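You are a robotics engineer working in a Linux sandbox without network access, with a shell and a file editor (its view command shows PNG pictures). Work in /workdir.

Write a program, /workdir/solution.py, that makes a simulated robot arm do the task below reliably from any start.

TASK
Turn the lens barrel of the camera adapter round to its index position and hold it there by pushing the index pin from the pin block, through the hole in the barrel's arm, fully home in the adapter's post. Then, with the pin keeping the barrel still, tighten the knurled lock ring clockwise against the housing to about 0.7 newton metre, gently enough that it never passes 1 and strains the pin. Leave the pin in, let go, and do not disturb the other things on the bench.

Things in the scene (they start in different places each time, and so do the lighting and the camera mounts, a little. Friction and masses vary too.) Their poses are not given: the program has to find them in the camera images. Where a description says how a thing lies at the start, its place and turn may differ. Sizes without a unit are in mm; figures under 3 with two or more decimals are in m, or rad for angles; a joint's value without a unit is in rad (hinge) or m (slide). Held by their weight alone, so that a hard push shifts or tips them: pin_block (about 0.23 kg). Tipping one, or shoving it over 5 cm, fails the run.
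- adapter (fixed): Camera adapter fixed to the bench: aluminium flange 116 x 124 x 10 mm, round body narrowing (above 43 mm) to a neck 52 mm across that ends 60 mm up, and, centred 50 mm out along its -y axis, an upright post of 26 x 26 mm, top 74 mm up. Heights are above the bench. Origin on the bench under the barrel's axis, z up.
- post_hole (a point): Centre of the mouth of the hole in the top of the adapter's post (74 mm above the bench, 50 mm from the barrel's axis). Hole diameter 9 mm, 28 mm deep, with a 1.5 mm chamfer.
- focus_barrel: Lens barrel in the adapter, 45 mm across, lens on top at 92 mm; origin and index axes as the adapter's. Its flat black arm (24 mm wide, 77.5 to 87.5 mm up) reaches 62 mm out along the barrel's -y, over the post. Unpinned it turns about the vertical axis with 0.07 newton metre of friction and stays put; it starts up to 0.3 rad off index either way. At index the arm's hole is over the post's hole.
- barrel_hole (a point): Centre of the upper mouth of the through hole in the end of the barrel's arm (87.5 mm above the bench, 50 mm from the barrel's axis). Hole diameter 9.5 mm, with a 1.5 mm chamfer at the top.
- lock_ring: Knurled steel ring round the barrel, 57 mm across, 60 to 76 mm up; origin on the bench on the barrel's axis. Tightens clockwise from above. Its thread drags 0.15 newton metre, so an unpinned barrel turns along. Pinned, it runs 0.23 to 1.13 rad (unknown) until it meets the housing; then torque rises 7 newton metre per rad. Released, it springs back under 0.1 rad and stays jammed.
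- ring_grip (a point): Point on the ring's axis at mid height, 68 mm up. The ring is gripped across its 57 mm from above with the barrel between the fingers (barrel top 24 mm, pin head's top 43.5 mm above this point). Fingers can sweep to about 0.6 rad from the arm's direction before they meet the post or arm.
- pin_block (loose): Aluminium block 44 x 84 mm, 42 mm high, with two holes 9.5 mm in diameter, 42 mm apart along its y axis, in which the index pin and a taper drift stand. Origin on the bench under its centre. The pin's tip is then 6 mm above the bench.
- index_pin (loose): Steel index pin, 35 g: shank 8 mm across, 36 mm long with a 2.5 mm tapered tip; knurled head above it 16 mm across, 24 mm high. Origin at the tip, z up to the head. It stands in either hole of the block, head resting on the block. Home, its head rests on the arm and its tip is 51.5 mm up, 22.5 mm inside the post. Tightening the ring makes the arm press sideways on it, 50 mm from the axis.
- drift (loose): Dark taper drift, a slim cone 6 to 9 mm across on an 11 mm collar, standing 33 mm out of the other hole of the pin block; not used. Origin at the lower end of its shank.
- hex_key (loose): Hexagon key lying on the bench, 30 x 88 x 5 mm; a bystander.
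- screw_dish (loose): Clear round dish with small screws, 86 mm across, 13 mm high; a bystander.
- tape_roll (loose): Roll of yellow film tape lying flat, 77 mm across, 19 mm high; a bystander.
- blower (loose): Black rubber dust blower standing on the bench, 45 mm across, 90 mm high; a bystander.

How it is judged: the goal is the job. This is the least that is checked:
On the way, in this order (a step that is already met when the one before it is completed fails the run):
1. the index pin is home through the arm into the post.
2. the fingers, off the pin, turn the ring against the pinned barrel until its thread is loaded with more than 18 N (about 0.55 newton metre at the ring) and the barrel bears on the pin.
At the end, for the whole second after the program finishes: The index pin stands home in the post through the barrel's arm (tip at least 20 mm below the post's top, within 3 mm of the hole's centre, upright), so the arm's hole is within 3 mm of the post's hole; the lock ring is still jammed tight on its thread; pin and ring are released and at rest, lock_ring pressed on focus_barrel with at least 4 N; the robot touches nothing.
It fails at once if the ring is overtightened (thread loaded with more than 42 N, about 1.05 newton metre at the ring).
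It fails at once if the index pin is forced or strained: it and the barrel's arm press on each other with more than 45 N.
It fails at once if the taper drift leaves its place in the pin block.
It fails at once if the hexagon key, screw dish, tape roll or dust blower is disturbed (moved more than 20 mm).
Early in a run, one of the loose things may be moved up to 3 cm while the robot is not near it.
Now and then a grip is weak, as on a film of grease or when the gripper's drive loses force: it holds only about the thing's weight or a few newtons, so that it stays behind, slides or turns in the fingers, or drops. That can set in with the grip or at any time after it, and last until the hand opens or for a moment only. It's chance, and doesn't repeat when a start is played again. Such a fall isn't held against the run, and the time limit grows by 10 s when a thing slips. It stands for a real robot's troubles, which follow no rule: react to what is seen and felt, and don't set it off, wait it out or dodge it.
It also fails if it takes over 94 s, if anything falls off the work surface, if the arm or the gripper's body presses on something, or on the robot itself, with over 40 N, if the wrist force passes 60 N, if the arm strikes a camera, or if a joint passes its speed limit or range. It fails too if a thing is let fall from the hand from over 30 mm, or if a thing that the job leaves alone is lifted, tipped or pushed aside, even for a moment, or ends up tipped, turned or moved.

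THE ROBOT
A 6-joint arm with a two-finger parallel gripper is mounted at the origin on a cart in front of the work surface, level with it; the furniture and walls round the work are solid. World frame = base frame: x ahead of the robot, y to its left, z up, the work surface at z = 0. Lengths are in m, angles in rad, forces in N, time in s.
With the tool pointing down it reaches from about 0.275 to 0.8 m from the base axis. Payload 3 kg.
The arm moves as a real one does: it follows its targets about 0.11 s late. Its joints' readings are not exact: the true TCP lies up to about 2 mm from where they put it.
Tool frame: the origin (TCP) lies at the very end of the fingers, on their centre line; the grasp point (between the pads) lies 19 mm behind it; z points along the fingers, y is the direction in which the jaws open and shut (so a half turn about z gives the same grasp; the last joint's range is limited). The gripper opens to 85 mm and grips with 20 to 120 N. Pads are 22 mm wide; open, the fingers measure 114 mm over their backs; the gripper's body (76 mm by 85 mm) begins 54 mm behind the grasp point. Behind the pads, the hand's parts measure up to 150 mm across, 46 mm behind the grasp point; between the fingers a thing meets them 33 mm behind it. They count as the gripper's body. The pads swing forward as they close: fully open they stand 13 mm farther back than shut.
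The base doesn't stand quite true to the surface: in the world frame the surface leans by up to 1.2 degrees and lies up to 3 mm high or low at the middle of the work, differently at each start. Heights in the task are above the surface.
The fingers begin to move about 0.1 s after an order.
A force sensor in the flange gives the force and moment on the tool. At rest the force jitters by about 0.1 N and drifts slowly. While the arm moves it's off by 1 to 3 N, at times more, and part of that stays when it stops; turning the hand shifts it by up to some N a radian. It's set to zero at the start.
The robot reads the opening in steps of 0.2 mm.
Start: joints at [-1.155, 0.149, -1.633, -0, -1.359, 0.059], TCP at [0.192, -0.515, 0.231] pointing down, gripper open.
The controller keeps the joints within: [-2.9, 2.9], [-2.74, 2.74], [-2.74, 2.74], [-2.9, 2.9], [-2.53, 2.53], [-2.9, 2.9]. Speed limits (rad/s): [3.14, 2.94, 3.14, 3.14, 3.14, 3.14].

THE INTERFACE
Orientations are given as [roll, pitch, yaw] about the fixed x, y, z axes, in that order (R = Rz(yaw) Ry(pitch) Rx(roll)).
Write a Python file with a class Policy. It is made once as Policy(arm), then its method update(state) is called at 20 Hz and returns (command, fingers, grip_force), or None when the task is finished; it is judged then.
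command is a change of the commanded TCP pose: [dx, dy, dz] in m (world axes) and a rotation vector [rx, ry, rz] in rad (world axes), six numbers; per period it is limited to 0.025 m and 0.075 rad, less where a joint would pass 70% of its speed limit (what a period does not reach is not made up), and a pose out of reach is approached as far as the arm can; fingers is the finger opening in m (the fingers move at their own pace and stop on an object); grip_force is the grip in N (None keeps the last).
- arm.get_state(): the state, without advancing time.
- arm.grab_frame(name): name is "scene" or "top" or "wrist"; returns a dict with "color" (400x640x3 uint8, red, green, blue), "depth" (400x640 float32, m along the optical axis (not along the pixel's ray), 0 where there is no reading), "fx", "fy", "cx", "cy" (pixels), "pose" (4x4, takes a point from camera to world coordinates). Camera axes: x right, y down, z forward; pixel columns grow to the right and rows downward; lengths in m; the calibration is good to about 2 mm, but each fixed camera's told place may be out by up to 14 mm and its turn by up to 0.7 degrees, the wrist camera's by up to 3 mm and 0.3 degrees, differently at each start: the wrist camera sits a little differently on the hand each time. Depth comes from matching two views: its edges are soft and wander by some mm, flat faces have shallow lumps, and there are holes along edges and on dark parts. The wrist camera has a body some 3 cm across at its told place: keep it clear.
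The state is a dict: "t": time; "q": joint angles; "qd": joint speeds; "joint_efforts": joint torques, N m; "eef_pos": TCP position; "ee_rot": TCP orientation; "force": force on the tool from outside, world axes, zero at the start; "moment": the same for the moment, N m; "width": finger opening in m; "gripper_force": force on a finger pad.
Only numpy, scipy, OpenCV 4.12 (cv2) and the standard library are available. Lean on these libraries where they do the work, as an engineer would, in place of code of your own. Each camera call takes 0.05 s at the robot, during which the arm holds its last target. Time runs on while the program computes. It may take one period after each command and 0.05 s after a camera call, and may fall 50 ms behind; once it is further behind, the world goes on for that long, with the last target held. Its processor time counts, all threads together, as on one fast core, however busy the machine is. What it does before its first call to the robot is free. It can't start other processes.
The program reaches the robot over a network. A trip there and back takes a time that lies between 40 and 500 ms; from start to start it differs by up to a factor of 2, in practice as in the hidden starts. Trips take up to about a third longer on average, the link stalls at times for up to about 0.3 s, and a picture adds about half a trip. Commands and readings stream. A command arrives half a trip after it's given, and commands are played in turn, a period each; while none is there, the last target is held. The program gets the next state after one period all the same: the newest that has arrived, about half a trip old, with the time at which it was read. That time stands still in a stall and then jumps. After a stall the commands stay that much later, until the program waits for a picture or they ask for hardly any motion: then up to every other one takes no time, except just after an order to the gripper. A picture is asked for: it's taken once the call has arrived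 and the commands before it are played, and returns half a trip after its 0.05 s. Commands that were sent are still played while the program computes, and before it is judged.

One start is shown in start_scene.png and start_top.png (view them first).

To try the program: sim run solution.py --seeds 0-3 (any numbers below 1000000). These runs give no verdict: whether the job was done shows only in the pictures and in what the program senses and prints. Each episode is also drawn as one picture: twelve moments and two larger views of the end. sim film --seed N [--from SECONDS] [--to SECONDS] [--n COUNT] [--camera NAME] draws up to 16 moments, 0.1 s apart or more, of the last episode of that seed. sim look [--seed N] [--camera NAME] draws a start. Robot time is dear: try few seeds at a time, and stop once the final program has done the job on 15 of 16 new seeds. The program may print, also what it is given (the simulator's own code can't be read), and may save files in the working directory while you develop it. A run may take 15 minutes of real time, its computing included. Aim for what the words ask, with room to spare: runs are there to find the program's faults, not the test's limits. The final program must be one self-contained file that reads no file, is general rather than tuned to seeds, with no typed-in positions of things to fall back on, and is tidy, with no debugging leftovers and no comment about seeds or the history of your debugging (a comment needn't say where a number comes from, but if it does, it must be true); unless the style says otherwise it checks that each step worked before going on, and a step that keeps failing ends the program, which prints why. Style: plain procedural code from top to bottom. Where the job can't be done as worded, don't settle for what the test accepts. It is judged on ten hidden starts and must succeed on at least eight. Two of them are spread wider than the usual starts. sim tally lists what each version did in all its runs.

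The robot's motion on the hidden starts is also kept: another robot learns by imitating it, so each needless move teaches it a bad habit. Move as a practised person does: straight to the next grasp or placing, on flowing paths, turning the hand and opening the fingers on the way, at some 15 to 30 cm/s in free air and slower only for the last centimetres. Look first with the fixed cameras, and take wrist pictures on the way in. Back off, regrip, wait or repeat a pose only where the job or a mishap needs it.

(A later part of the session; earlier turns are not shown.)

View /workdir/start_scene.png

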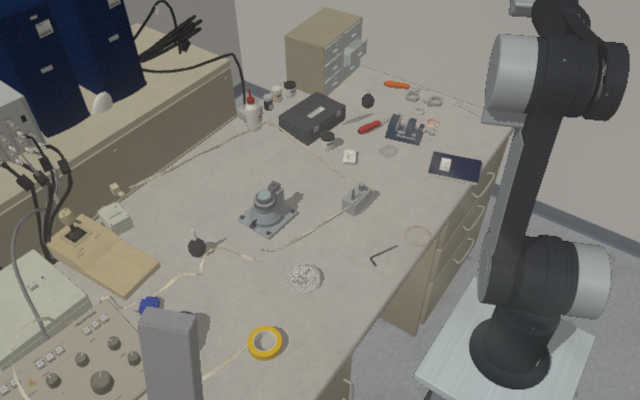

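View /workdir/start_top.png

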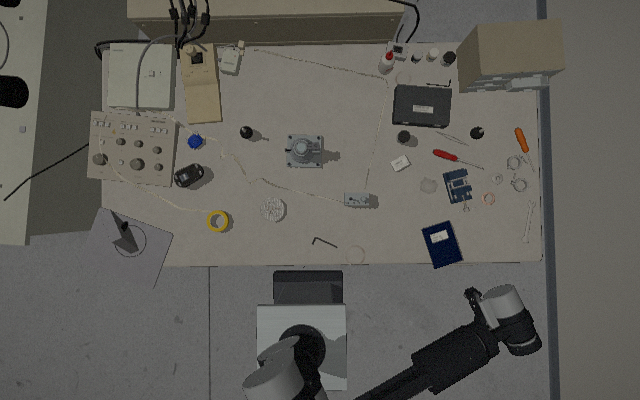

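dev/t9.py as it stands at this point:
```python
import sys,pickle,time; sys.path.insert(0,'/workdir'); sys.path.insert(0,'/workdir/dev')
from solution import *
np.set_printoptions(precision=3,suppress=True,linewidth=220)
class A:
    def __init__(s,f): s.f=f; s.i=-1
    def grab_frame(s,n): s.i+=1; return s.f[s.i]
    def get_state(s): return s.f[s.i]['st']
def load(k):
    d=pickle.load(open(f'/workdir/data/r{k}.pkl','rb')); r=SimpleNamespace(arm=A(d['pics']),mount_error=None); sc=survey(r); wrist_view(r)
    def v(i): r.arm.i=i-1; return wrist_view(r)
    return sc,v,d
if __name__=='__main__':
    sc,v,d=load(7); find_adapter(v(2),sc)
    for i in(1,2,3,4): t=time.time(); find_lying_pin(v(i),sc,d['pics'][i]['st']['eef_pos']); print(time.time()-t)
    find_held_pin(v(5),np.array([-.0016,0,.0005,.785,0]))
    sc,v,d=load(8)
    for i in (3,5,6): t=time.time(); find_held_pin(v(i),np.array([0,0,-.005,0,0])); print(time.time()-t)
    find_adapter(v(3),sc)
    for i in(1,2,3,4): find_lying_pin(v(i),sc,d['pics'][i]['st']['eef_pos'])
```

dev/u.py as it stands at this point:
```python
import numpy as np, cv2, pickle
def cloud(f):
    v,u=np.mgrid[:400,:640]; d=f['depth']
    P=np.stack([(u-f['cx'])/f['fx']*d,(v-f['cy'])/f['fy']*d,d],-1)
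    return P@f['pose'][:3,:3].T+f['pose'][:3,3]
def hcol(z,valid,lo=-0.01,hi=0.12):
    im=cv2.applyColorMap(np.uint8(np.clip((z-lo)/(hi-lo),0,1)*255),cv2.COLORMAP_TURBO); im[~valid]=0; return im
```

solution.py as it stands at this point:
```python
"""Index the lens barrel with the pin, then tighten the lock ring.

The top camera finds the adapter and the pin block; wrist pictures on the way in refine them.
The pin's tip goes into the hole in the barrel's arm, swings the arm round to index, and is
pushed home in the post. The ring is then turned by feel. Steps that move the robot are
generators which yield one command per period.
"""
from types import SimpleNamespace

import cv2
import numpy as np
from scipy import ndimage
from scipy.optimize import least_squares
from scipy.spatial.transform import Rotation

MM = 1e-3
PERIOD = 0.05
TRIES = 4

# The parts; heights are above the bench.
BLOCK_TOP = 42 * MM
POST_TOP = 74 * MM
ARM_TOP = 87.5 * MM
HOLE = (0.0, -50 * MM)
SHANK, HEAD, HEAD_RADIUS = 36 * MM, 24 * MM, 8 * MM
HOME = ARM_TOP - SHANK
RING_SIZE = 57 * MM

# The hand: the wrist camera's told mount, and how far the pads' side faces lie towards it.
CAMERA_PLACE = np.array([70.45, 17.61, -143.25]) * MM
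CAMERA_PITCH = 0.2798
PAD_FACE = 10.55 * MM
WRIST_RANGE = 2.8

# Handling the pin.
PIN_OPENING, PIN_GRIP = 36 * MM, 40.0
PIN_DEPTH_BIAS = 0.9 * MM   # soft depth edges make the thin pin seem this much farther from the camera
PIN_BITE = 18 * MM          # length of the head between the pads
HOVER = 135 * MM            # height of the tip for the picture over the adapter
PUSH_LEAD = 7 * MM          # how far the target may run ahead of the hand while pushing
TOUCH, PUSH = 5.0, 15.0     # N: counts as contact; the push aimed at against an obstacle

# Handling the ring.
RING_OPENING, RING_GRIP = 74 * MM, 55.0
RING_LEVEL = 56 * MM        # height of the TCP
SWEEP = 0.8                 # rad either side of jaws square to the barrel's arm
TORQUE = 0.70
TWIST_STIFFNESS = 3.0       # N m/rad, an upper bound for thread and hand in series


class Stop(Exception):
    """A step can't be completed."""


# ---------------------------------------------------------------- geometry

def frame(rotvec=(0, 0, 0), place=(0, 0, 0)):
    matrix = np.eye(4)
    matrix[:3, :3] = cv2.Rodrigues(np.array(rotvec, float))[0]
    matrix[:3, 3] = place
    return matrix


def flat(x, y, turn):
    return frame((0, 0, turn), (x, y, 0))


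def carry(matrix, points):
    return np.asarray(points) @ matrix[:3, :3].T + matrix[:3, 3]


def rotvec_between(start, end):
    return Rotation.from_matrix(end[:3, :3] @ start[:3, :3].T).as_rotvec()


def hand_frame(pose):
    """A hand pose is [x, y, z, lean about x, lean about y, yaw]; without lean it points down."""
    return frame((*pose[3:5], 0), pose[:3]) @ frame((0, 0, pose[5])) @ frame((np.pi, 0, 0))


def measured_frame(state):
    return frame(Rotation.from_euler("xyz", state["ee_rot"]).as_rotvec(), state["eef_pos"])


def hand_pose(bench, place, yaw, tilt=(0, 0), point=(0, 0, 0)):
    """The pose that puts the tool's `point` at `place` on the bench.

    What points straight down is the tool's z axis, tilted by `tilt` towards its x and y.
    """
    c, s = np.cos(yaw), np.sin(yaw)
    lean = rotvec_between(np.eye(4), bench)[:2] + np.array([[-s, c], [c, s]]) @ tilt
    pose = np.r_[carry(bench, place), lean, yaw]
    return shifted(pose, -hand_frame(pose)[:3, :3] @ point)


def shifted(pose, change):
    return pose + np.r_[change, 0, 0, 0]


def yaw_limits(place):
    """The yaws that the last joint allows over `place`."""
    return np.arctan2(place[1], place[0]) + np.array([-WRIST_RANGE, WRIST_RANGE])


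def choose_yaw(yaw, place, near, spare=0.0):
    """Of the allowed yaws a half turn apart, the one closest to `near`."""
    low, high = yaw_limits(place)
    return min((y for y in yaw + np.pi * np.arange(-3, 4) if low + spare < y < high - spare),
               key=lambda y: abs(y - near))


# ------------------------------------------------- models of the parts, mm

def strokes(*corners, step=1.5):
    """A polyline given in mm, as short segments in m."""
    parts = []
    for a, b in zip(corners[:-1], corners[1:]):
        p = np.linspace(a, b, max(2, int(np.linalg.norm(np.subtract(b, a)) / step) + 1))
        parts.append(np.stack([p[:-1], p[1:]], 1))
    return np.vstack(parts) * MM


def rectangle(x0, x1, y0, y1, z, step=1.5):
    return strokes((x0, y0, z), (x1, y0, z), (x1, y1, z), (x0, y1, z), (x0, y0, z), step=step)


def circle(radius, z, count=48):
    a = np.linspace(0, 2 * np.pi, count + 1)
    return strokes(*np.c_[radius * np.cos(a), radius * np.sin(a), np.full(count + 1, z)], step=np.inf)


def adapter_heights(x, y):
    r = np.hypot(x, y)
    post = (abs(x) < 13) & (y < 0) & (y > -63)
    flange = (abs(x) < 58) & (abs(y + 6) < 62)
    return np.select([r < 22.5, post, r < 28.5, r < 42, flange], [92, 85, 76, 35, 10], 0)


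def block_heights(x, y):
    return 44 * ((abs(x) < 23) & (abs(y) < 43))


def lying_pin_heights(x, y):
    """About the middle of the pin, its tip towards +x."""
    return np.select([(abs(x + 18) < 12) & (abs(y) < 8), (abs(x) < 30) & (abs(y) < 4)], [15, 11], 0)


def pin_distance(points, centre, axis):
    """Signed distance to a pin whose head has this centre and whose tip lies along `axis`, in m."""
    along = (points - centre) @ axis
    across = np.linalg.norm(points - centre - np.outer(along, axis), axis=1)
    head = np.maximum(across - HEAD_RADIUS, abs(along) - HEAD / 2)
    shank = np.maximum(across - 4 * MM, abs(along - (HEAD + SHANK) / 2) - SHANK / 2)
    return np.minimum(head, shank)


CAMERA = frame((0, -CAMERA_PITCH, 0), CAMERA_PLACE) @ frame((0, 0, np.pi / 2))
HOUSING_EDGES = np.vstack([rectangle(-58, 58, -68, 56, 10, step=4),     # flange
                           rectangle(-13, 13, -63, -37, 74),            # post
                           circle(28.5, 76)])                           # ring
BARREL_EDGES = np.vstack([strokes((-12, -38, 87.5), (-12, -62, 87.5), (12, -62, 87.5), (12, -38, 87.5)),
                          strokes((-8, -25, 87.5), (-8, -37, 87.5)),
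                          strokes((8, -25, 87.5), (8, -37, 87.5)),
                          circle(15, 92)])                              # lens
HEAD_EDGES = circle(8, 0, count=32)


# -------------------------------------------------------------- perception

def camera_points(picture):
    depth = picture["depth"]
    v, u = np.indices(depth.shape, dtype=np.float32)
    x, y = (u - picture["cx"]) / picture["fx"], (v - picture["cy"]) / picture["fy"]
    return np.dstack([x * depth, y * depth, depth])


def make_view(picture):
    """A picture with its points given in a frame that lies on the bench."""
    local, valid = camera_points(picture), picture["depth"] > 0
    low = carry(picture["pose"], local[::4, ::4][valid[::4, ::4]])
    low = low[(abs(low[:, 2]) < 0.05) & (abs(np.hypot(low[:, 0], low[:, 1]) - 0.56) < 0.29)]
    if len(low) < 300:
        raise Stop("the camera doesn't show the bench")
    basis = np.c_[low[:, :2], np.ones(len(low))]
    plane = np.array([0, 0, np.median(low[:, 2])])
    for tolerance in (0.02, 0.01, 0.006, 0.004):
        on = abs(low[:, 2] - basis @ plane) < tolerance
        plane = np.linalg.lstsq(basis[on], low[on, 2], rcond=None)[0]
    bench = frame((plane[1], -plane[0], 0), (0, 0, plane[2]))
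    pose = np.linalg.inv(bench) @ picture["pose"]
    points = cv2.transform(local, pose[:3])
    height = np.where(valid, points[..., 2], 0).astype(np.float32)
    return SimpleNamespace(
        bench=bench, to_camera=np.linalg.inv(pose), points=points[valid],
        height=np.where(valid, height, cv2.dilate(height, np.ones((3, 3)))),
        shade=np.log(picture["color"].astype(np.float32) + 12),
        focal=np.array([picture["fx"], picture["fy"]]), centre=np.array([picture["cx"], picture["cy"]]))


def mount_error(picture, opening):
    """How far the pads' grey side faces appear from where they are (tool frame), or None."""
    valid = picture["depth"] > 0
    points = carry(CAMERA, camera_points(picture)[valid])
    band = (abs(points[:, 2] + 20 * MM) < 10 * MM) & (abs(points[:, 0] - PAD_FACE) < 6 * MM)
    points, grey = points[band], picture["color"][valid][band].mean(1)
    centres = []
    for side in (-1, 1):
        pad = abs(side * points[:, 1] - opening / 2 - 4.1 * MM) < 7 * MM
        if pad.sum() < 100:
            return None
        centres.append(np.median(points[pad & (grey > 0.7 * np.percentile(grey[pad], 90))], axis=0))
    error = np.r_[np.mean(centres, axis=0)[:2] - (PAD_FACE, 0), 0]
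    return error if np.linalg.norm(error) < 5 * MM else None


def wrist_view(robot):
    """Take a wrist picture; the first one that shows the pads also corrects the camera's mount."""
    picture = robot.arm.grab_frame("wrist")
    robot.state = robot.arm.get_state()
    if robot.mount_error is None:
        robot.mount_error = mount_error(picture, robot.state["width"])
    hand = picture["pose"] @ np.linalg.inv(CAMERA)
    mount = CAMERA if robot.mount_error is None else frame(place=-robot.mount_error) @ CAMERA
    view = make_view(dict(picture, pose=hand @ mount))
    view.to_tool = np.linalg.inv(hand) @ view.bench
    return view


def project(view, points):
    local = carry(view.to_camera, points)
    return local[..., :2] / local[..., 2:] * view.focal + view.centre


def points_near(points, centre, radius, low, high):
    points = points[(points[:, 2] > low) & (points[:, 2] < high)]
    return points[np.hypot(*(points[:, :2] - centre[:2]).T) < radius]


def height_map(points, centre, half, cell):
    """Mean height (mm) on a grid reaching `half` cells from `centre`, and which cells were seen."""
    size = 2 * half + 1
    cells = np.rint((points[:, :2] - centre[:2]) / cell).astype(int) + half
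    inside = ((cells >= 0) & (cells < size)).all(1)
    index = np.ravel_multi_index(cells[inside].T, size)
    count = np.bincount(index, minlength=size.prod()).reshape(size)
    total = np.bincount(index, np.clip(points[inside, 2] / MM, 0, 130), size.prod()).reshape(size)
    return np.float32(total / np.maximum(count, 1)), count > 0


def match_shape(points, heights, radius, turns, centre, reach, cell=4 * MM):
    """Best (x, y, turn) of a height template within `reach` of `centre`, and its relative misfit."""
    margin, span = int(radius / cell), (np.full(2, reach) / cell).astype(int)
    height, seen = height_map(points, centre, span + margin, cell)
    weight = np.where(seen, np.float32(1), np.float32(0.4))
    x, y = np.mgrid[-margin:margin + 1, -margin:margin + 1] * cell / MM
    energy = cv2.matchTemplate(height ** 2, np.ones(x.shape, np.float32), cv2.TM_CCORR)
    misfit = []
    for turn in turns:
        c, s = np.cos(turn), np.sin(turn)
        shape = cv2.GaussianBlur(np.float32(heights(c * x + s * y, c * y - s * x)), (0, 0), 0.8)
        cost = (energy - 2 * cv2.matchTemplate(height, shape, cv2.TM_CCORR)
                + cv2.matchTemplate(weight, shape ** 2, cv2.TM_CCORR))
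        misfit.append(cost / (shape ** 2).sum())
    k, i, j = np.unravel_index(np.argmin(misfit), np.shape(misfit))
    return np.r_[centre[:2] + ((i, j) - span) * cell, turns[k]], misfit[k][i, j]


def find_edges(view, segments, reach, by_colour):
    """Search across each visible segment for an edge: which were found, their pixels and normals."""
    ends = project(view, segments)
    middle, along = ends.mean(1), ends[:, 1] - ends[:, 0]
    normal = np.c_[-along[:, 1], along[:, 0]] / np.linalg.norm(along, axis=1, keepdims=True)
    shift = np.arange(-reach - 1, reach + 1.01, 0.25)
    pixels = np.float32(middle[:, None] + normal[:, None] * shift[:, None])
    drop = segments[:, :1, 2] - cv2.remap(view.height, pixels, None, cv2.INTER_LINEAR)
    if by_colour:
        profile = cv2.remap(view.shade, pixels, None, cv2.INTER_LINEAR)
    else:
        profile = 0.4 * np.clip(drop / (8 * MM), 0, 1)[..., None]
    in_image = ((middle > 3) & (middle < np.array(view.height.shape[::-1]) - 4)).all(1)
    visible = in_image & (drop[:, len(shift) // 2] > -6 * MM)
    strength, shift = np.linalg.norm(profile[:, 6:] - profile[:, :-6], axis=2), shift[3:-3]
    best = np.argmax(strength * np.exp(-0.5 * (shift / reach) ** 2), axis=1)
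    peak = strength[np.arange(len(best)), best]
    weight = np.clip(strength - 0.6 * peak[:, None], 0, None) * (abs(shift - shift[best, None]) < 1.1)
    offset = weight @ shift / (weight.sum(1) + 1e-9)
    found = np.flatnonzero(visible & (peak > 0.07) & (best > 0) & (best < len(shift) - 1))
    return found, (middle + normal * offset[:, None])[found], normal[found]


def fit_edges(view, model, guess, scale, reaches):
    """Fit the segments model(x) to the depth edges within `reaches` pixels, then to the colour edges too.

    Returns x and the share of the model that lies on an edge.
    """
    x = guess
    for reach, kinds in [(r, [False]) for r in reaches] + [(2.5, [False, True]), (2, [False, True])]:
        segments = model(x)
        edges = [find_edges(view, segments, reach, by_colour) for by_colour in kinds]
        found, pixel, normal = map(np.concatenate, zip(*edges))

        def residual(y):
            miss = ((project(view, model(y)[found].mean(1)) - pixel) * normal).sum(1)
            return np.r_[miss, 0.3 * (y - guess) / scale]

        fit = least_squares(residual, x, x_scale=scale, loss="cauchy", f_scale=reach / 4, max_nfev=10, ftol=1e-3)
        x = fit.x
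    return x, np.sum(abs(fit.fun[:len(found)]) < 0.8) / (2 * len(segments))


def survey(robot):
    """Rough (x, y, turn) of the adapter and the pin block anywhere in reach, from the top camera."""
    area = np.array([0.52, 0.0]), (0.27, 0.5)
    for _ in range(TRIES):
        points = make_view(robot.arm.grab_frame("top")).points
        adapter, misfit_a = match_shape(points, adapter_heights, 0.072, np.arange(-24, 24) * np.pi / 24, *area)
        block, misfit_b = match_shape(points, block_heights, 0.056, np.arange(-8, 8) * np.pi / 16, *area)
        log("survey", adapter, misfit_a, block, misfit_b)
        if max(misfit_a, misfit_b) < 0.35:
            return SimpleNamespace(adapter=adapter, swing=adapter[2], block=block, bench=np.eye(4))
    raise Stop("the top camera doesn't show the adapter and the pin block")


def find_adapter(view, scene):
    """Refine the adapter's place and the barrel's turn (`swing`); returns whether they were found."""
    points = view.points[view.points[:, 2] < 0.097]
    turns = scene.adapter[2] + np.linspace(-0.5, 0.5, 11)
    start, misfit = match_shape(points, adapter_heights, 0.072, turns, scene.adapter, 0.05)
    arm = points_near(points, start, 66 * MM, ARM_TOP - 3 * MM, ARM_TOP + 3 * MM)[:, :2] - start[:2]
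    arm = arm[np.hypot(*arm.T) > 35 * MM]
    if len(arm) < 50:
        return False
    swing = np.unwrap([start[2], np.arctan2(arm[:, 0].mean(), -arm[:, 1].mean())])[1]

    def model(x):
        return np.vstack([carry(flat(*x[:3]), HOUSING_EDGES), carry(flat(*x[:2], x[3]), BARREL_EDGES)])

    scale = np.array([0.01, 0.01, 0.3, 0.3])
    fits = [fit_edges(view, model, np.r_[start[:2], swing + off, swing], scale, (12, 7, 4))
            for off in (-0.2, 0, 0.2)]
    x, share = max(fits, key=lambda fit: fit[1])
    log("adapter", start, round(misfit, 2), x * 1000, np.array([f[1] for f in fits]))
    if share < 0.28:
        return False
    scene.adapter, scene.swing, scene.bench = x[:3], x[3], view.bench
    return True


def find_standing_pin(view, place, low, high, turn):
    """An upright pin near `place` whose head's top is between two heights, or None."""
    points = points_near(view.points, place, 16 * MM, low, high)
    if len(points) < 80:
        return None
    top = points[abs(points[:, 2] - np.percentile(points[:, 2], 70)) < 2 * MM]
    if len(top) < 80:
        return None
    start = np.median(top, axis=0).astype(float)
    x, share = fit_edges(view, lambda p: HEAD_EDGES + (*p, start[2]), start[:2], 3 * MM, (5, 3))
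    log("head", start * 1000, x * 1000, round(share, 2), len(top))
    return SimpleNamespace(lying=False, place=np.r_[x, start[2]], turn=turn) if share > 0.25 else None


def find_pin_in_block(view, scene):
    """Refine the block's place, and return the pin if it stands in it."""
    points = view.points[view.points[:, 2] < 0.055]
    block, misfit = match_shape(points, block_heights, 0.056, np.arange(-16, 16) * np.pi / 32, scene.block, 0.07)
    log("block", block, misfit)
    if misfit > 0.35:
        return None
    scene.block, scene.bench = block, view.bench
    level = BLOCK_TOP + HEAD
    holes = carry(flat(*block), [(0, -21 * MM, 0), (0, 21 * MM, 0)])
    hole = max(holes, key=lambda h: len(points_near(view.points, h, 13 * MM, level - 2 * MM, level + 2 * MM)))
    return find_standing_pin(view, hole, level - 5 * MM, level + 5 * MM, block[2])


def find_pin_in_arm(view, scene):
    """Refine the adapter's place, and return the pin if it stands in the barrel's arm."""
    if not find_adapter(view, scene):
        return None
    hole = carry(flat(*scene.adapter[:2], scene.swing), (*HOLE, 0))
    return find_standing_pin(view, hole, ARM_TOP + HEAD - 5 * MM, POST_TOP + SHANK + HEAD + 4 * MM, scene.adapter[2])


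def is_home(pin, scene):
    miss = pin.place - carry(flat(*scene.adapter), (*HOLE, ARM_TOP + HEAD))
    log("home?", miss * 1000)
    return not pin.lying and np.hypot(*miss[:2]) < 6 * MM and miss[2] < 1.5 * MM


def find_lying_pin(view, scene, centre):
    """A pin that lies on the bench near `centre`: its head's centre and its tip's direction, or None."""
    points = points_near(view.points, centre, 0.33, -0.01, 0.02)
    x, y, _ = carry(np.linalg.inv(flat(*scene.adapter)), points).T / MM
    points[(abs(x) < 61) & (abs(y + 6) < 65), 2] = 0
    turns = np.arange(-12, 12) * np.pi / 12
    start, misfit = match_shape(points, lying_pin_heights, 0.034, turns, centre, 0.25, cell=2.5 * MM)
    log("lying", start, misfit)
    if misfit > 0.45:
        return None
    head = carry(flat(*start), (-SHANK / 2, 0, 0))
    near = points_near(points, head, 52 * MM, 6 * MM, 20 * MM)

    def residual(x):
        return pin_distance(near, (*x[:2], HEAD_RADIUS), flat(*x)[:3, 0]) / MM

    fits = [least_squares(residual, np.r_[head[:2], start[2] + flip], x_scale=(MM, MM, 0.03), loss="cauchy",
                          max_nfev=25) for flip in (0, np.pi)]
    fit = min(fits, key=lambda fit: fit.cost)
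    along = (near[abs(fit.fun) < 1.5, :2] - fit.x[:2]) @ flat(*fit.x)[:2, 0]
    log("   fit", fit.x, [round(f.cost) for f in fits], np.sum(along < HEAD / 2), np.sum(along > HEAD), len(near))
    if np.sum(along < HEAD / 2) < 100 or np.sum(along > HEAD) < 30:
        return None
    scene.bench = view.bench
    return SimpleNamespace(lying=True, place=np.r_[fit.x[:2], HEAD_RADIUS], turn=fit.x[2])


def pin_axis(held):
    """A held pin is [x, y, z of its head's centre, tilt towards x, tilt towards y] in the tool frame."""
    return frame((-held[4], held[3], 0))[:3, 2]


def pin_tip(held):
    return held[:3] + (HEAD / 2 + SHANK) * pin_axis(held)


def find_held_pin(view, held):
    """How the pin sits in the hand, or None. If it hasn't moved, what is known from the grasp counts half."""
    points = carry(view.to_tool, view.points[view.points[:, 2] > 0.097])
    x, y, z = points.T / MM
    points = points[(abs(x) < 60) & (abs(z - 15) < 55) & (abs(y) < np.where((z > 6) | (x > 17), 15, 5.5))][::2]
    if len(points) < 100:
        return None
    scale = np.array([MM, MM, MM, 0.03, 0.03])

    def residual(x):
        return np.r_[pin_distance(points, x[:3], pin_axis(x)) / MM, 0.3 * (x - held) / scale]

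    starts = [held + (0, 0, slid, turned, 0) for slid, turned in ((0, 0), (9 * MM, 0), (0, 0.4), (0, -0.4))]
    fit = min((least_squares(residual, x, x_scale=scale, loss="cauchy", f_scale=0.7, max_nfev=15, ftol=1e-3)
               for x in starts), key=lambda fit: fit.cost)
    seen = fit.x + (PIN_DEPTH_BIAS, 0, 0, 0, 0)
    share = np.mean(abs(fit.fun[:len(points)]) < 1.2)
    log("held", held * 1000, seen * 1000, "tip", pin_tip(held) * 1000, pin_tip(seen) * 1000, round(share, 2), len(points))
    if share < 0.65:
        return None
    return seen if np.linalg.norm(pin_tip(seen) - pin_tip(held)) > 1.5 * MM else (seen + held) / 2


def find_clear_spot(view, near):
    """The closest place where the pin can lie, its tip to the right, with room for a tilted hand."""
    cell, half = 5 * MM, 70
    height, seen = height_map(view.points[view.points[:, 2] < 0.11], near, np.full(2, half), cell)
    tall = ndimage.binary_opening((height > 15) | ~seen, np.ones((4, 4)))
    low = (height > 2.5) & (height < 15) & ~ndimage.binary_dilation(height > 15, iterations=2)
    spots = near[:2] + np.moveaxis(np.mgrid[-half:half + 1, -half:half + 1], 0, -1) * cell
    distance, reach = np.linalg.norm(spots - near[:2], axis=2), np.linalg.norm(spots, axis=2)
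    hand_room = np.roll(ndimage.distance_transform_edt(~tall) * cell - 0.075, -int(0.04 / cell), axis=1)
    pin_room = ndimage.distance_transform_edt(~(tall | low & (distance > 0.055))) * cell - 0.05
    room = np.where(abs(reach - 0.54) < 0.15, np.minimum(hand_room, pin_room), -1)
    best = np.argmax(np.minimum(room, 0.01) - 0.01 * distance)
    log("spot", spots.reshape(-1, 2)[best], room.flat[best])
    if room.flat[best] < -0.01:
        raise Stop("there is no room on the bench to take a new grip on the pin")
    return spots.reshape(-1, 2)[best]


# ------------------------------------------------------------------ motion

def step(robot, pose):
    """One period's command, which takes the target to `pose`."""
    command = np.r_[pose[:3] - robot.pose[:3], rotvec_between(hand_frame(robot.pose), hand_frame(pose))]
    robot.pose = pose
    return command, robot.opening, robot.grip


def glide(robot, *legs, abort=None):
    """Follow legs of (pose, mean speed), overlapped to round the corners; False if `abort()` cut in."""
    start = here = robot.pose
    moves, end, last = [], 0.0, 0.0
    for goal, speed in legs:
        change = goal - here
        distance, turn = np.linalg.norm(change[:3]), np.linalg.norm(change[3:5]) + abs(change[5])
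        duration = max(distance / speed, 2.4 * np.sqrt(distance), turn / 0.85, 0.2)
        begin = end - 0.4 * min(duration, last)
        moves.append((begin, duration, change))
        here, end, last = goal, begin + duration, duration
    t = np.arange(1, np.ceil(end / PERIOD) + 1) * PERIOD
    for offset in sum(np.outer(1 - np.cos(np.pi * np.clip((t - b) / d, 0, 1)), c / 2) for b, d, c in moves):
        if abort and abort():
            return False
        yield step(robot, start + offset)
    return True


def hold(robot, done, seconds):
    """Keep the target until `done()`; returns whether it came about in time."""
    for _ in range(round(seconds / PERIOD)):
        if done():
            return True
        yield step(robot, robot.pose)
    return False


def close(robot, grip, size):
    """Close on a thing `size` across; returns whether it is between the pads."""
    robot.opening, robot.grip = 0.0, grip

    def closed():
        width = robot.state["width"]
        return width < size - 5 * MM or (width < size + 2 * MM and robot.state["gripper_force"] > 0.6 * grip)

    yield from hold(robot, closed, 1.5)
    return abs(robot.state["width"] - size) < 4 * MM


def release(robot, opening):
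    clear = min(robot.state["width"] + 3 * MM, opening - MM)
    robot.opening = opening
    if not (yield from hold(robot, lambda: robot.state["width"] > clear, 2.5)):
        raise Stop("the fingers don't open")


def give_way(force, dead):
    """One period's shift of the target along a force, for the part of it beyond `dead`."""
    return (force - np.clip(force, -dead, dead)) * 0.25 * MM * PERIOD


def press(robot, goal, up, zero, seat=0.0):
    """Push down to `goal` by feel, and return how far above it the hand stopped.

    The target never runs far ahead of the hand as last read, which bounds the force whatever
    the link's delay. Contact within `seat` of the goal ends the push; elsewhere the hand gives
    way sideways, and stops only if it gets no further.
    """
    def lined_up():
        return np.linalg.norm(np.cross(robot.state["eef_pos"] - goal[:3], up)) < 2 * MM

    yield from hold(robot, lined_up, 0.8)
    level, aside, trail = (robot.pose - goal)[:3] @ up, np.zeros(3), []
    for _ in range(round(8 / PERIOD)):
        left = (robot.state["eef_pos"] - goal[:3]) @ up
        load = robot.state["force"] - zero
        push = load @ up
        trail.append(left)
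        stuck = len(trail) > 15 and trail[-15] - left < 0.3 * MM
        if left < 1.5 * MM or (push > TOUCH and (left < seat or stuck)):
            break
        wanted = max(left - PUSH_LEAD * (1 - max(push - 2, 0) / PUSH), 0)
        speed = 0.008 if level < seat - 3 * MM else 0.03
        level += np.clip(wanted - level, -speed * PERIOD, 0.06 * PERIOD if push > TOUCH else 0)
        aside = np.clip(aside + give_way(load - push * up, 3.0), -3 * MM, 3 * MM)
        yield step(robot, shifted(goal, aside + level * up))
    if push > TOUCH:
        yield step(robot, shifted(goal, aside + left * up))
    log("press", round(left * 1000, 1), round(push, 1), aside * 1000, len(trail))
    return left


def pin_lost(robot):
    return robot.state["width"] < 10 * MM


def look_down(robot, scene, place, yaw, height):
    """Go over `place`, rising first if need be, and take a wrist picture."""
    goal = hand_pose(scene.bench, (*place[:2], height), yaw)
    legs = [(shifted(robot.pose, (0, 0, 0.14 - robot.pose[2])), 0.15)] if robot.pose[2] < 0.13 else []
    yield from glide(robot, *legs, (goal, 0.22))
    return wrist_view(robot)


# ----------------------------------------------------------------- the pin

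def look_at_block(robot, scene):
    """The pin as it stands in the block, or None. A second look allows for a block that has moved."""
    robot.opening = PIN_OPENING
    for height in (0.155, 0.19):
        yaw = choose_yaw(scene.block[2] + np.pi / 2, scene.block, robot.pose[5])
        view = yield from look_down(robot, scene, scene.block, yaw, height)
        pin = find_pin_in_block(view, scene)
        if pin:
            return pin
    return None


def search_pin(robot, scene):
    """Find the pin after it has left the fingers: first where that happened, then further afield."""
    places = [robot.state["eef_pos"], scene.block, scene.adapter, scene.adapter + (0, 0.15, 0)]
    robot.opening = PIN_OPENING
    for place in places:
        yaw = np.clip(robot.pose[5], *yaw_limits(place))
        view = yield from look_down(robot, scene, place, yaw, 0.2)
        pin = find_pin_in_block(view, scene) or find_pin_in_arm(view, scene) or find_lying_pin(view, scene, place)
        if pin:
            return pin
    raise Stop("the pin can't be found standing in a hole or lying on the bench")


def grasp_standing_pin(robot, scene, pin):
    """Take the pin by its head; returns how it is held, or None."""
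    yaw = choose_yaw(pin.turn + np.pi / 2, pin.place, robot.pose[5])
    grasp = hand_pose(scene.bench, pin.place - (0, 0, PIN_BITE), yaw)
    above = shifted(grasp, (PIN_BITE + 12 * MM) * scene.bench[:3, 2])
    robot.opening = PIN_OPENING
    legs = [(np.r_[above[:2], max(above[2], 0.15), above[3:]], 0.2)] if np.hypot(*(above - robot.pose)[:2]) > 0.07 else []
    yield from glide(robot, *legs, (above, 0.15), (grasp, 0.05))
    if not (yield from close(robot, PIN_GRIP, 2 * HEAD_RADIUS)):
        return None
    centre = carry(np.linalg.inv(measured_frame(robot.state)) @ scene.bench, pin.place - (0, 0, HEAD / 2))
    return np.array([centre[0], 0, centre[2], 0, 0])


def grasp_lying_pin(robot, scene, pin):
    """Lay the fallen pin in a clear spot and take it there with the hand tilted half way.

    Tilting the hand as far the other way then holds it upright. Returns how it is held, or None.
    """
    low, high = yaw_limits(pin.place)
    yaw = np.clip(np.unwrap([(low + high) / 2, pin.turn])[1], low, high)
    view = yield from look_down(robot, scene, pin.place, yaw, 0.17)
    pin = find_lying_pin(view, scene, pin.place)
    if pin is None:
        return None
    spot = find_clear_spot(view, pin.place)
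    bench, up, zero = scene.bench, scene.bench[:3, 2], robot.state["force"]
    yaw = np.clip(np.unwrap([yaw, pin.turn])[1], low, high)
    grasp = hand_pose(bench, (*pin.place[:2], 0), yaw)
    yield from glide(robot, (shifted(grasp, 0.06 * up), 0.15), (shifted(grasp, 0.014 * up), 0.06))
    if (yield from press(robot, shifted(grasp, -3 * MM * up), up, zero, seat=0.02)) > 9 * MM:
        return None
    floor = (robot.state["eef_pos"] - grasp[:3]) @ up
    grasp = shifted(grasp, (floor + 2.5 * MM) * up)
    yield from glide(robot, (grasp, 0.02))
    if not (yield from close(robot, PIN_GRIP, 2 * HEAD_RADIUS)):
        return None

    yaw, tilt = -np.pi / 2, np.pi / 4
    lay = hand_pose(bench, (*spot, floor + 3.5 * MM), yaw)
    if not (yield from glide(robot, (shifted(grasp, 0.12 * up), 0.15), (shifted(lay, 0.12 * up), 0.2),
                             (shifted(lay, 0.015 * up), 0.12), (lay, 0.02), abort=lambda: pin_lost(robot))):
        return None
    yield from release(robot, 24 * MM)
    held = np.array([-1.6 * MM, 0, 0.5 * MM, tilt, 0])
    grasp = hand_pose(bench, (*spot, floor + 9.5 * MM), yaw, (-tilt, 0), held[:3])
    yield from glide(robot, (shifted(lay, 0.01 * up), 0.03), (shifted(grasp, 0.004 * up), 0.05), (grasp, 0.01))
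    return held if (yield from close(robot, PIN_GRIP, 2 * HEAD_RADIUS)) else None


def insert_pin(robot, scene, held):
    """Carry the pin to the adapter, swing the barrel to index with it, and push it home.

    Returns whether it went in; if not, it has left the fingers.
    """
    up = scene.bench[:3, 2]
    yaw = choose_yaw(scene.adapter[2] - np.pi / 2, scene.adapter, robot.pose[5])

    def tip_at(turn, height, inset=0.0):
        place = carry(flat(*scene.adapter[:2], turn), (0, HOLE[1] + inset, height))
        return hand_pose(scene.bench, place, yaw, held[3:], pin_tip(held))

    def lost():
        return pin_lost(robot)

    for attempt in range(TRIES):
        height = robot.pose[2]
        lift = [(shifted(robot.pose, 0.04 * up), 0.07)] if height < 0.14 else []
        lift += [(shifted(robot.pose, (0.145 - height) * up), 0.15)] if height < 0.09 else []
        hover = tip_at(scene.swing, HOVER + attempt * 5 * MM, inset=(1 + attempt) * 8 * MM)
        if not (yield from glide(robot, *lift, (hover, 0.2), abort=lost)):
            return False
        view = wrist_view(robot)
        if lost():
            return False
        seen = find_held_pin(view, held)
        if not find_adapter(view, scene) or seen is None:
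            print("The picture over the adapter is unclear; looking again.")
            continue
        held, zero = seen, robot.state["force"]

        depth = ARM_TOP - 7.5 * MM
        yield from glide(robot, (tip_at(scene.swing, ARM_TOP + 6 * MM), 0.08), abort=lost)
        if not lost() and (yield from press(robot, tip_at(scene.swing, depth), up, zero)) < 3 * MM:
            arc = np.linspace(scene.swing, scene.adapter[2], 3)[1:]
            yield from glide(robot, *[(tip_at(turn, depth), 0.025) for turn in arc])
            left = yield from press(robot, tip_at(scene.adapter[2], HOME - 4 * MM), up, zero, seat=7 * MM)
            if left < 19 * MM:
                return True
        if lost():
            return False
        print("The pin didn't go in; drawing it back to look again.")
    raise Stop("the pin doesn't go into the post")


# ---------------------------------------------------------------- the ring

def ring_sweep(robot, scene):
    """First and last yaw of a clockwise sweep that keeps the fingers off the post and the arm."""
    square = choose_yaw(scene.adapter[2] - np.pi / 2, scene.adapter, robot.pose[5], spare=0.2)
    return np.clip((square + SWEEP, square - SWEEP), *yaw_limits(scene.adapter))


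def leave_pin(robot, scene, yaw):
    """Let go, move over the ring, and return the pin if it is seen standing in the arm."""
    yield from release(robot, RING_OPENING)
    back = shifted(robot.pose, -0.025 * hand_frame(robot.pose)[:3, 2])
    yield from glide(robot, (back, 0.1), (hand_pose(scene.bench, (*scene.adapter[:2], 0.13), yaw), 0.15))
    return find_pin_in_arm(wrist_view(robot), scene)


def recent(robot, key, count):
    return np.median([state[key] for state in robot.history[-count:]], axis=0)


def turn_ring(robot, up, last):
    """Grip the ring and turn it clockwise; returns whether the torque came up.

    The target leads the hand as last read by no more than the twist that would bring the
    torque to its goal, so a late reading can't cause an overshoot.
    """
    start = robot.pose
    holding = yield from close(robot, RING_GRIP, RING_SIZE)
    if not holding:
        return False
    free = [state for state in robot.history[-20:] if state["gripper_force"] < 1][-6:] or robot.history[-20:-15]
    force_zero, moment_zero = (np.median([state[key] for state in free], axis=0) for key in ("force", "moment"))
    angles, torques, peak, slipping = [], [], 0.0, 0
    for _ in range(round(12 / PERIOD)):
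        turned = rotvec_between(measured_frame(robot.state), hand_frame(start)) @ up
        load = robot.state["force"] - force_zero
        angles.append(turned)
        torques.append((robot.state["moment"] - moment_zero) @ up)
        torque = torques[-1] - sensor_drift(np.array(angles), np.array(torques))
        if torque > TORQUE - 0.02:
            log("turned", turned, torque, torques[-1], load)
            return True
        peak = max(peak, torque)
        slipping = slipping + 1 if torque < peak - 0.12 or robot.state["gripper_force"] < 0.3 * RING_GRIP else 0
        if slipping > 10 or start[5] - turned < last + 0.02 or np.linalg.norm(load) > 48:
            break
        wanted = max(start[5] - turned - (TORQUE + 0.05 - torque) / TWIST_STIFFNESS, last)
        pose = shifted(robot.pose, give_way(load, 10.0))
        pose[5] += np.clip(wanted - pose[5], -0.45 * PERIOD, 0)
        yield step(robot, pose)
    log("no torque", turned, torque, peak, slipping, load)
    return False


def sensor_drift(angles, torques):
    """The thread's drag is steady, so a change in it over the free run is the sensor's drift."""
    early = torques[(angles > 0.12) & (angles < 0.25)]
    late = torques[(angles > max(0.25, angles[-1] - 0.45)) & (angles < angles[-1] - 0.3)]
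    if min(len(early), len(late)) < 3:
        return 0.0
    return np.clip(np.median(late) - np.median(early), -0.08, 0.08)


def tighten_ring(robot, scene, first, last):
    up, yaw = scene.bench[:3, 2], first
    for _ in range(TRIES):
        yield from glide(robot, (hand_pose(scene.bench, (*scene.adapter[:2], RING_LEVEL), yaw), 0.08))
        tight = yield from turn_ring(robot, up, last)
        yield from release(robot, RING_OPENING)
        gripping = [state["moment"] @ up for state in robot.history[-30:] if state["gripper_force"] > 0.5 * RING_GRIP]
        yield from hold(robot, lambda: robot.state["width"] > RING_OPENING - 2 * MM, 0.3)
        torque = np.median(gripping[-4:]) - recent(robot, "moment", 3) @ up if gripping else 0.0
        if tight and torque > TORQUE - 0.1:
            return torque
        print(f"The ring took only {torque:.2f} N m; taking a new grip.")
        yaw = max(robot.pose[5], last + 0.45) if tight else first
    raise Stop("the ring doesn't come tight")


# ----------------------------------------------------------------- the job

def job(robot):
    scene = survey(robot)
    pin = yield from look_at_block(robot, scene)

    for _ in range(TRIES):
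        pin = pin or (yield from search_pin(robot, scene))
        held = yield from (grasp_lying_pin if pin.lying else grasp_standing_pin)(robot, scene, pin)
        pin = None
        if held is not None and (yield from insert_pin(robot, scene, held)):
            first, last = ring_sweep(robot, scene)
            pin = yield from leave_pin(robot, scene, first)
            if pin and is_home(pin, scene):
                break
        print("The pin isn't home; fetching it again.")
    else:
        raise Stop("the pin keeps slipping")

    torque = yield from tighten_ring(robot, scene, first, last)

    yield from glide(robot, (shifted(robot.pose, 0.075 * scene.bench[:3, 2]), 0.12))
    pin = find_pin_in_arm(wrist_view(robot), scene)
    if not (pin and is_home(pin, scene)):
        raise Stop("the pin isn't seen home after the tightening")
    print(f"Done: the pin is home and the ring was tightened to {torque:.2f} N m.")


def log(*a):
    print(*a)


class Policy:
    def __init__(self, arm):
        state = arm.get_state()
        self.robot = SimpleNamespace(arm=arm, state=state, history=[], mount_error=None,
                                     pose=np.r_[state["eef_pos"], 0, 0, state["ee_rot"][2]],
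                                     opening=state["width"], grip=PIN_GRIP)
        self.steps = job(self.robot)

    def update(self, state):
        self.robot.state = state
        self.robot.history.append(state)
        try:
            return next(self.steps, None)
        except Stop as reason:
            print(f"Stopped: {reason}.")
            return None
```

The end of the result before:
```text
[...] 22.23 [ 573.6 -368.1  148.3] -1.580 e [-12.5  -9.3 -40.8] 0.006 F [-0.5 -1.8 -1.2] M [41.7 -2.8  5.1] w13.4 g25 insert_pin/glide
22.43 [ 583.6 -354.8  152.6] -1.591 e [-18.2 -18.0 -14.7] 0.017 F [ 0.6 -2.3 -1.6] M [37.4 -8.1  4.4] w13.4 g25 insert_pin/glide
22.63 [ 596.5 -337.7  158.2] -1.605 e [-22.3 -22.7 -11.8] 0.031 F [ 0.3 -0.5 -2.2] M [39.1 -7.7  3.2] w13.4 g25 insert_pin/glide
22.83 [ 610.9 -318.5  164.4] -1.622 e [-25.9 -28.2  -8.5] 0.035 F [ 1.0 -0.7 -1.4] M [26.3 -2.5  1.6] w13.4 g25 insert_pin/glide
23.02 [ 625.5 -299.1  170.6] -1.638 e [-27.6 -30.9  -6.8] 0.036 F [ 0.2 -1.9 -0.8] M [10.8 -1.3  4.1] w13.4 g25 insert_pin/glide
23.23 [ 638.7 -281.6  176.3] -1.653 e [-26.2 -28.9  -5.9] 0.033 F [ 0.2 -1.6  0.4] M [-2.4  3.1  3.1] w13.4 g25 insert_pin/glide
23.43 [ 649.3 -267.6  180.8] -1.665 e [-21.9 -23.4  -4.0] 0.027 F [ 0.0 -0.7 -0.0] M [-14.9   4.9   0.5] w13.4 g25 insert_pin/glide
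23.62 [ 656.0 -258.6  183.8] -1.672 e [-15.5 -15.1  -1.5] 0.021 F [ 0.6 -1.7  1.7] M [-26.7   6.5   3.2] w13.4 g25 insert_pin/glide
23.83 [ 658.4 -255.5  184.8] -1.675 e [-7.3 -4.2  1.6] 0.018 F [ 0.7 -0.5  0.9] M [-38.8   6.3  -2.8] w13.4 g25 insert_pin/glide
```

```bash
cd /workdir; cat > dev/t10.py <<'E'
from t9 import *
from u import hcol
sc,v,d=load(7); ims=[]
for i in (2,3,4):
    V=v(i); h,seen=height_map(V.points[V.points[:,2]<.11],np.array([.58,-.25]),np.array([95,95]),.002)
    ims.append(cv2.resize(hcol(h,seen,-2,25),None,fx=3.4,fy=3.4,interpolation=cv2.INTER_NEAREST))
    h,seen=height_map(V.points[V.points[:,2]<.11],np.array([.552,-.243]),np.array([16,6]),.002)
    if i!=3: print(np.where(seen,h,-1).T.round().astype(int))
cv2.imwrite('/workdir/pics/z.png',np.hstack(ims))
E
cd dev; python3 t10.py
```

View /workdir/pics/z.png

```text
survey [ 0.652 -0.22   0.   ] 0.08036041 [ 0.496 -0.196 -0.393] 0.09946158
[[ 1  1  0  0  1  0  0  0  0  0  0  0  0  0  0  0  0  0  0  0  1  0  0  0  0  0  0  0  0  0  0  0  0]
 [ 1  0  0  0  0  0  0  0  0  0  0  1  0  0  0  0  0  0  1  0  0  0  0  0  0  0  0  1  0  0  0  1  0]
 [ 0  0  0  0  1  0  0  0  0  0  0  0  0  0  0  0  0  5  8  6  5  4  2  1  0  1  0  0  0  0  0  1  1]
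 [ 4  6  8  6  5  6  5  6  6  5  3  4  5  4  5  2  4  9 12 13 14 13 10  6  3  2  1  2  2  1  0  1  0]
 [ 9 11 11 12 12 11 11 11 11 11 11 11 12 11 10  9  9 12 14 14 14 14 14 13 12  7  9 10 11  6  0  0  1]
 [10 11 10 11 11 10 11 10 11 11 10 10 11 11 12 12 12 14 15 15 15 15 15 15 15 15 15 14 15  9  2  1  0]
 [ 6  8  7 10 10  8  7  7  8  9  8  8  9  9 11 11 13 15 16 15 16 16 16 16 15 16 16 15 15 12  3  0  0]
 [ 4  3  4  5  5  4  5  5  5  4  5  4  5  6  9 11 11 13 16 17 16 16 16 15 15 15 15 16 15 10  2  0  0]
 [ 1  1  2  3  2  2  1  2  2  1  1  0  2  3  5  7  8 12 15 15 15 15 16 15 15 14 13 15 16  9  1  0  0]
 [ 0  0  0  0  0  0  0  0  0  0  0  0  2  2  3  4  7 10 14 12 14 12 14 13 13 13 12 14 12 10 19 29 37]
 [ 0  1  0  0  0  0  0  0  0  0  0  0  1  0  0  2  5  8  9  9  9  9 10 10 11  9 10 26 36 28 22 18 24]
 [ 0  1  1  1  0  1  0  0  0  1  0  0  0  1  0  1  3  5  5  7 -1  5  7  6 18 19 37 29 20 23  8  0  0]
 [ 0  0  0  1  0  1  0  1  0  1  1  0  0  0  0  1  0  0  2  3  4  4  2 19 27 18 19  9 10  1  9  3 12]]
[[ 0  0  0  0  0  0  0  1  0  0  0  0  0  0  0  0  1  0  0  0  0  1  1  0  0  0  0  1  0  0  0  0  1]
 [ 1  0  0  0  0  1  0  0  0  1  0  0  0  0  0  0  0  1  1  1  1  1  2  1  1  1  1  0  0  0  1  1  0]
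 [ 4  7  5  6  2  4  3  3  1  0  0  0  1  1  0  0  1  3  5  3  4  7  7  4  4  4  1  0  1  0  1  0  0]
 [10 10 10 10  8  9 10 10  8  7  6  3  4  3  3  2  5  8 11 11 11 12 12 11 11 10  5  4  3  1  0  0  0]
 [10 11 12 11 11 11 11 12 12 12 12 10  8 10 11  7  9 12 14 14 14 15 15 14 14 13 12 12 11  5  0  0  0]
 [11 10 11 11 12 10  9 10 11 11 12 12 12 12 12 10 11 13 15 15 15 16 15 15 15 15 15 14 13  6  1  0  0]
 [ 4  7  9  9  7  5  3  5  6  7 11 10 10  9 11 11 11 13 15 15 15 16 15 16 16 16 16 15 14  6  1  2  2]
 [ 3  3  3  2  0  2  1  0  1  3  3  3  3  3  6  5  7 12 14 15 15 16 16 16 16 16 16 16 17 13 12 12  9]
 [ 0  1  0  0  0  0  0  0  1  0  0  0  0  0  0  2  5  9 13 14 15 16 15 15 15 17 20 24 25 34 31 32 38]
 [ 0  1  0  0  0  0  0  0  0  0  1  0  0  0  0  2  3  6 11 12 15 15 16 17 18 27 25 36 42 44 46 46 46]
 [ 0  0  0  0  1  1  0  0  0  0  0  1  1  2  4  9 11 10 18 27 24 30 32 34 39 35 42 45 46 48 46 46 45]
 [ 0  0  0  0  0  0  0  0  0  0  2  3  3 11 17 17 28 23 34 41 42 45 44 42 45 44 43 43 42 39  5 31  7]
 [ 0  0  0  1  0  0  1  1  3  5  9 11 -1 -1 -1 30 30 34 30 40 33 24 -1 34 26 17  5 28  7  1  5  1  1]]
```

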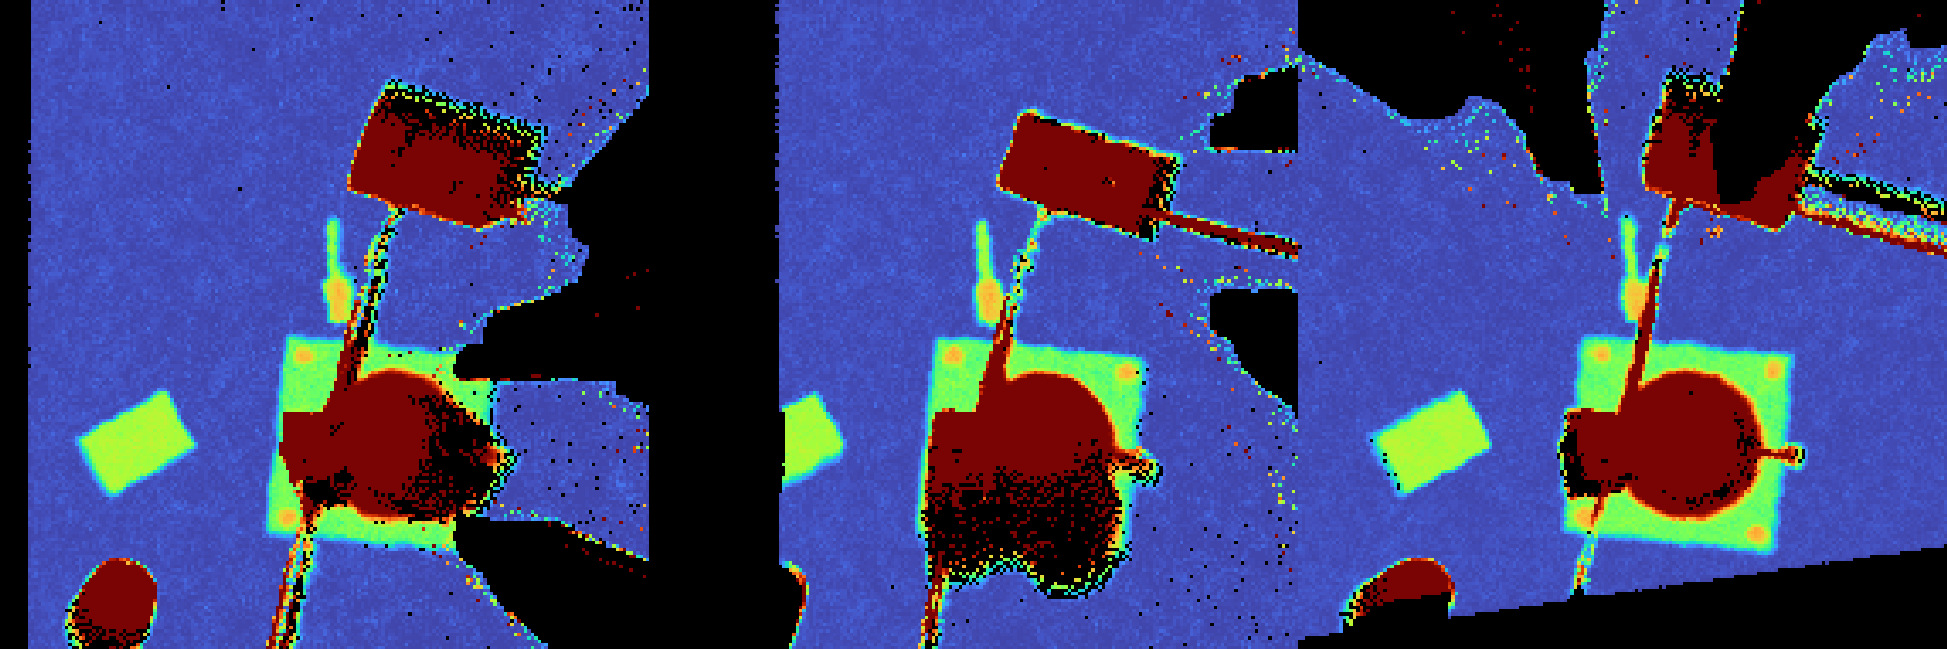

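```bash
cd /workdir; python3 - <<'E'
s=open('solution.py').read()
def rep(a,b):
    global s
    assert a in s,a
    s=s.replace(a,b)
def repl(a,b,new):
    global s
    i=s.index(a); j=s.index(b,i); s=s[:i]+new+s[j:]
repl('def match_shape','def find_edges','''def match_shape(points, heights, radius, turns, centre, reach, cell=4 * MM, hidden=0.4):
    """Best (x, y, turn) of a height template within `reach` of `centre`, and its relative misfit.

    The bench round the shape is compared too. An unseen cell costs `hidden` times an empty one.
    """
    margin, span = int(radius / cell), (np.full(2, reach) / cell).astype(int)
    height, seen = height_map(points, centre, span + margin, cell)
    weight = np.where(seen, np.float32(1), np.float32(hidden))
    x, y = np.mgrid[-margin:margin + 1, -margin:margin + 1] * cell / MM
    misfit = []
    for turn in turns:
        c, s = np.cos(turn), np.sin(turn)
        shape = np.float32(heights(c * x + s * y, c * y - s * x))
        window = np.float32(ndimage.binary_dilation(shape > 0, iterations=4))
        shape = cv2.GaussianBlur(shape, (0, 0), 0.8)
        cost = (cv2.matchTemplate(height ** 2, window, cv2.TM_CCORR)
                - 2 * cv2.matchTemplate(height, shape, cv2.TM_CCORR)
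                + cv2.matchTemplate(weight, shape ** 2, cv2.TM_CCORR))
        misfit.append(cost / (shape ** 2).sum())
    k, i, j = np.unravel_index(np.argmin(misfit), np.shape(misfit))
    return np.r_[centre[:2] + ((i, j) - span) * cell, turns[k]], misfit[k][i, j]


''')
rep("0.034, turns, centre, 0.25, cell=2.5 * MM)\n","0.04, turns, centre, 0.25, cell=2.5 * MM, hidden=1)\n")
rep("(abs(y) < 8), (abs(x) < 30) & (abs(y) < 4)], [15, 11]","(abs(y) < 9), (abs(x) < 30) & (abs(y) < 5)], [16, 12]")
rep("    if misfit > 0.45:\n        return None\n    head","    if misfit > 0.22:\n        return None\n    head")
rep("shifted(grasp, -3 * MM * up), up, zero, seat=0.02)) > 9 * MM","shifted(grasp, -7 * MM * up), up, zero, seat=0.016)) > 12 * MM")
rep("(floor + 2.5 * MM) * up","(floor + 4 * MM) * up")
rep("floor + 3.5 * MM","floor + 4.5 * MM")
rep("release(robot, 24 * MM)","release(robot, PIN_OPENING)")
rep("""(grasp, 0.01))
""","""(grasp, 0.01))
    yield from hold(robot, lambda: np.linalg.norm(robot.state["eef_pos"] - grasp[:3]) < 1.5 * MM, 1.0)
""")
rep("np.linalg.norm(change[3:5]) + abs(change[5])","1.5 * np.linalg.norm(change[3:5]) + abs(change[5])")
open('solution.py','w').write(s)
E
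cat > dev/t11.py <<'E'
from t9 import *
import glob
for fn in sorted(glob.glob('/workdir/data/r*.pkl'),key=lambda s:int(s.split('/r')[-1][:-4])):
    f=pickle.load(open(fn,'rb'))['pics'][0]; t=time.time(); P=make_view(f).points; area = np.array([0.52, 0.0]), (0.27, 0.5)
    out=[]
    for h,rad,turns in ((adapter_heights,.072,np.arange(-24,24)*np.pi/24),(block_heights,.056,np.arange(-8,8)*np.pi/16)):
        x,m=match_shape(P,h,rad,turns,*area); Q=P.copy(); Q[np.hypot(*(Q[:,:2]-x[:2]).T)<rad,2]=0
        x2,m2=match_shape(Q,h,rad,turns,*area); out+=[x,round(float(m),2),x2[:2],round(float(m2),2),'|']
    print(fn[-7:],*out,round((time.time()-t)/2,2))
E
cd dev; OMP_NUM_THREADS=1 python3 t9.py | grep -v held; OMP_NUM_THREADS=1 python3 t11.py
```

```text
survey [ 0.652 -0.22   0.   ] 0.079913825 [ 0.496 -0.196 -0.393] 0.09184109
adapter [ 0.652 -0.212  0.   ] 0.09 [ 650.219 -211.934  -94.44   140.025] [0.46  0.464 0.31 ]
lying [ 0.644 -0.337  0.785] 0.4857507
0.04696393013000488
lying [ 0.548 -0.242 -3.142] 0.13522242
   fit [ 0.566 -0.242 -3.014] [459, 806] 291 95 645
0.06400871276855469
lying [ 0.551 -0.242 -3.142] 0.17457746
   fit [ 0.567 -0.241 -3.018] [469, 994] 349 165 795
0.06154465675354004
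lying [ 0.547 -0.243 -3.142] 0.26855165
0.04986166954040527
survey [ 0.648 -0.048  0.262] 0.050969385 [ 0.58  -0.2   -0.196] 0.10393259
0.03376030921936035
0.03068256378173828
0.03139662742614746
adapter [ 0.644 -0.044  0.262] 0.26 [644.921 -39.91  227.876 125.538] [0.309 0.303 0.31 ]
lying [ 0.645 -0.335  0.785] 0.4744181
lying [ 0.63  -0.337 -3.142] 0.33433133
lying [ 0.412  0.059 -0.262] 0.57814616
lying [ 0.639 -0.281 -0.262] 0.62731695
/r0.pkl [ 0.696 -0.136 -0.262] 0.09 [0.636 0.384] 0.36 | [ 0.496 -0.244  0.   ] 0.09 [0.628 0.388] 0.2 | 0.12
/r1.pkl [ 0.648 -0.08   0.524] 0.05 [ 0.544 -0.268] 0.34 | [ 0.548 -0.256 -0.196] 0.1 [0.608 0.4  ] 0.21 | 0.11
/r2.pkl [ 0.6   -0.084 -0.262] 0.04 [0.62 0.38] 0.31 | [ 0.42  -0.256 -0.196] 0.1 [0.616 0.392] 0.23 | 0.1
/r3.pkl [ 0.612 -0.096 -0.131] 0.05 [0.632 0.376] 0.34 | [ 0.492 -0.32  -0.196] 0.06 [0.624 0.376] 0.23 | 0.11
/r4.pkl [ 0.628 -0.12   0.   ] 0.08 [ 0.532 -0.264] 0.33 | [ 0.528 -0.276 -0.196] 0.07 [0.624 0.376] 0.2 | 0.1
/r5.pkl [ 0.664 -0.044 -0.262] 0.06 [ 0.612 -0.232] 0.31 | [ 0.608 -0.244  0.   ] 0.11 [0.636 0.384] 0.23 | 0.1
/r6.pkl [ 0.576 -0.04  -0.262] 0.05 [ 0.424 -0.184] 0.36 | [ 0.42  -0.172  0.393] 0.07 [0.624 0.388] 0.21 | 0.11
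/r7.pkl [ 0.652 -0.22   0.   ] 0.08 [ 0.504 -0.18 ] 0.33 | [ 0.496 -0.196 -0.393] 0.09 [0.616 0.376] 0.21 | 0.1
/r8.pkl [ 0.648 -0.048  0.262] 0.05 [ 0.584 -0.188] 0.31 | [ 0.58  -0.2   -0.196] 0.1 [0.624 0.38 ] 0.18 | 0.11
```

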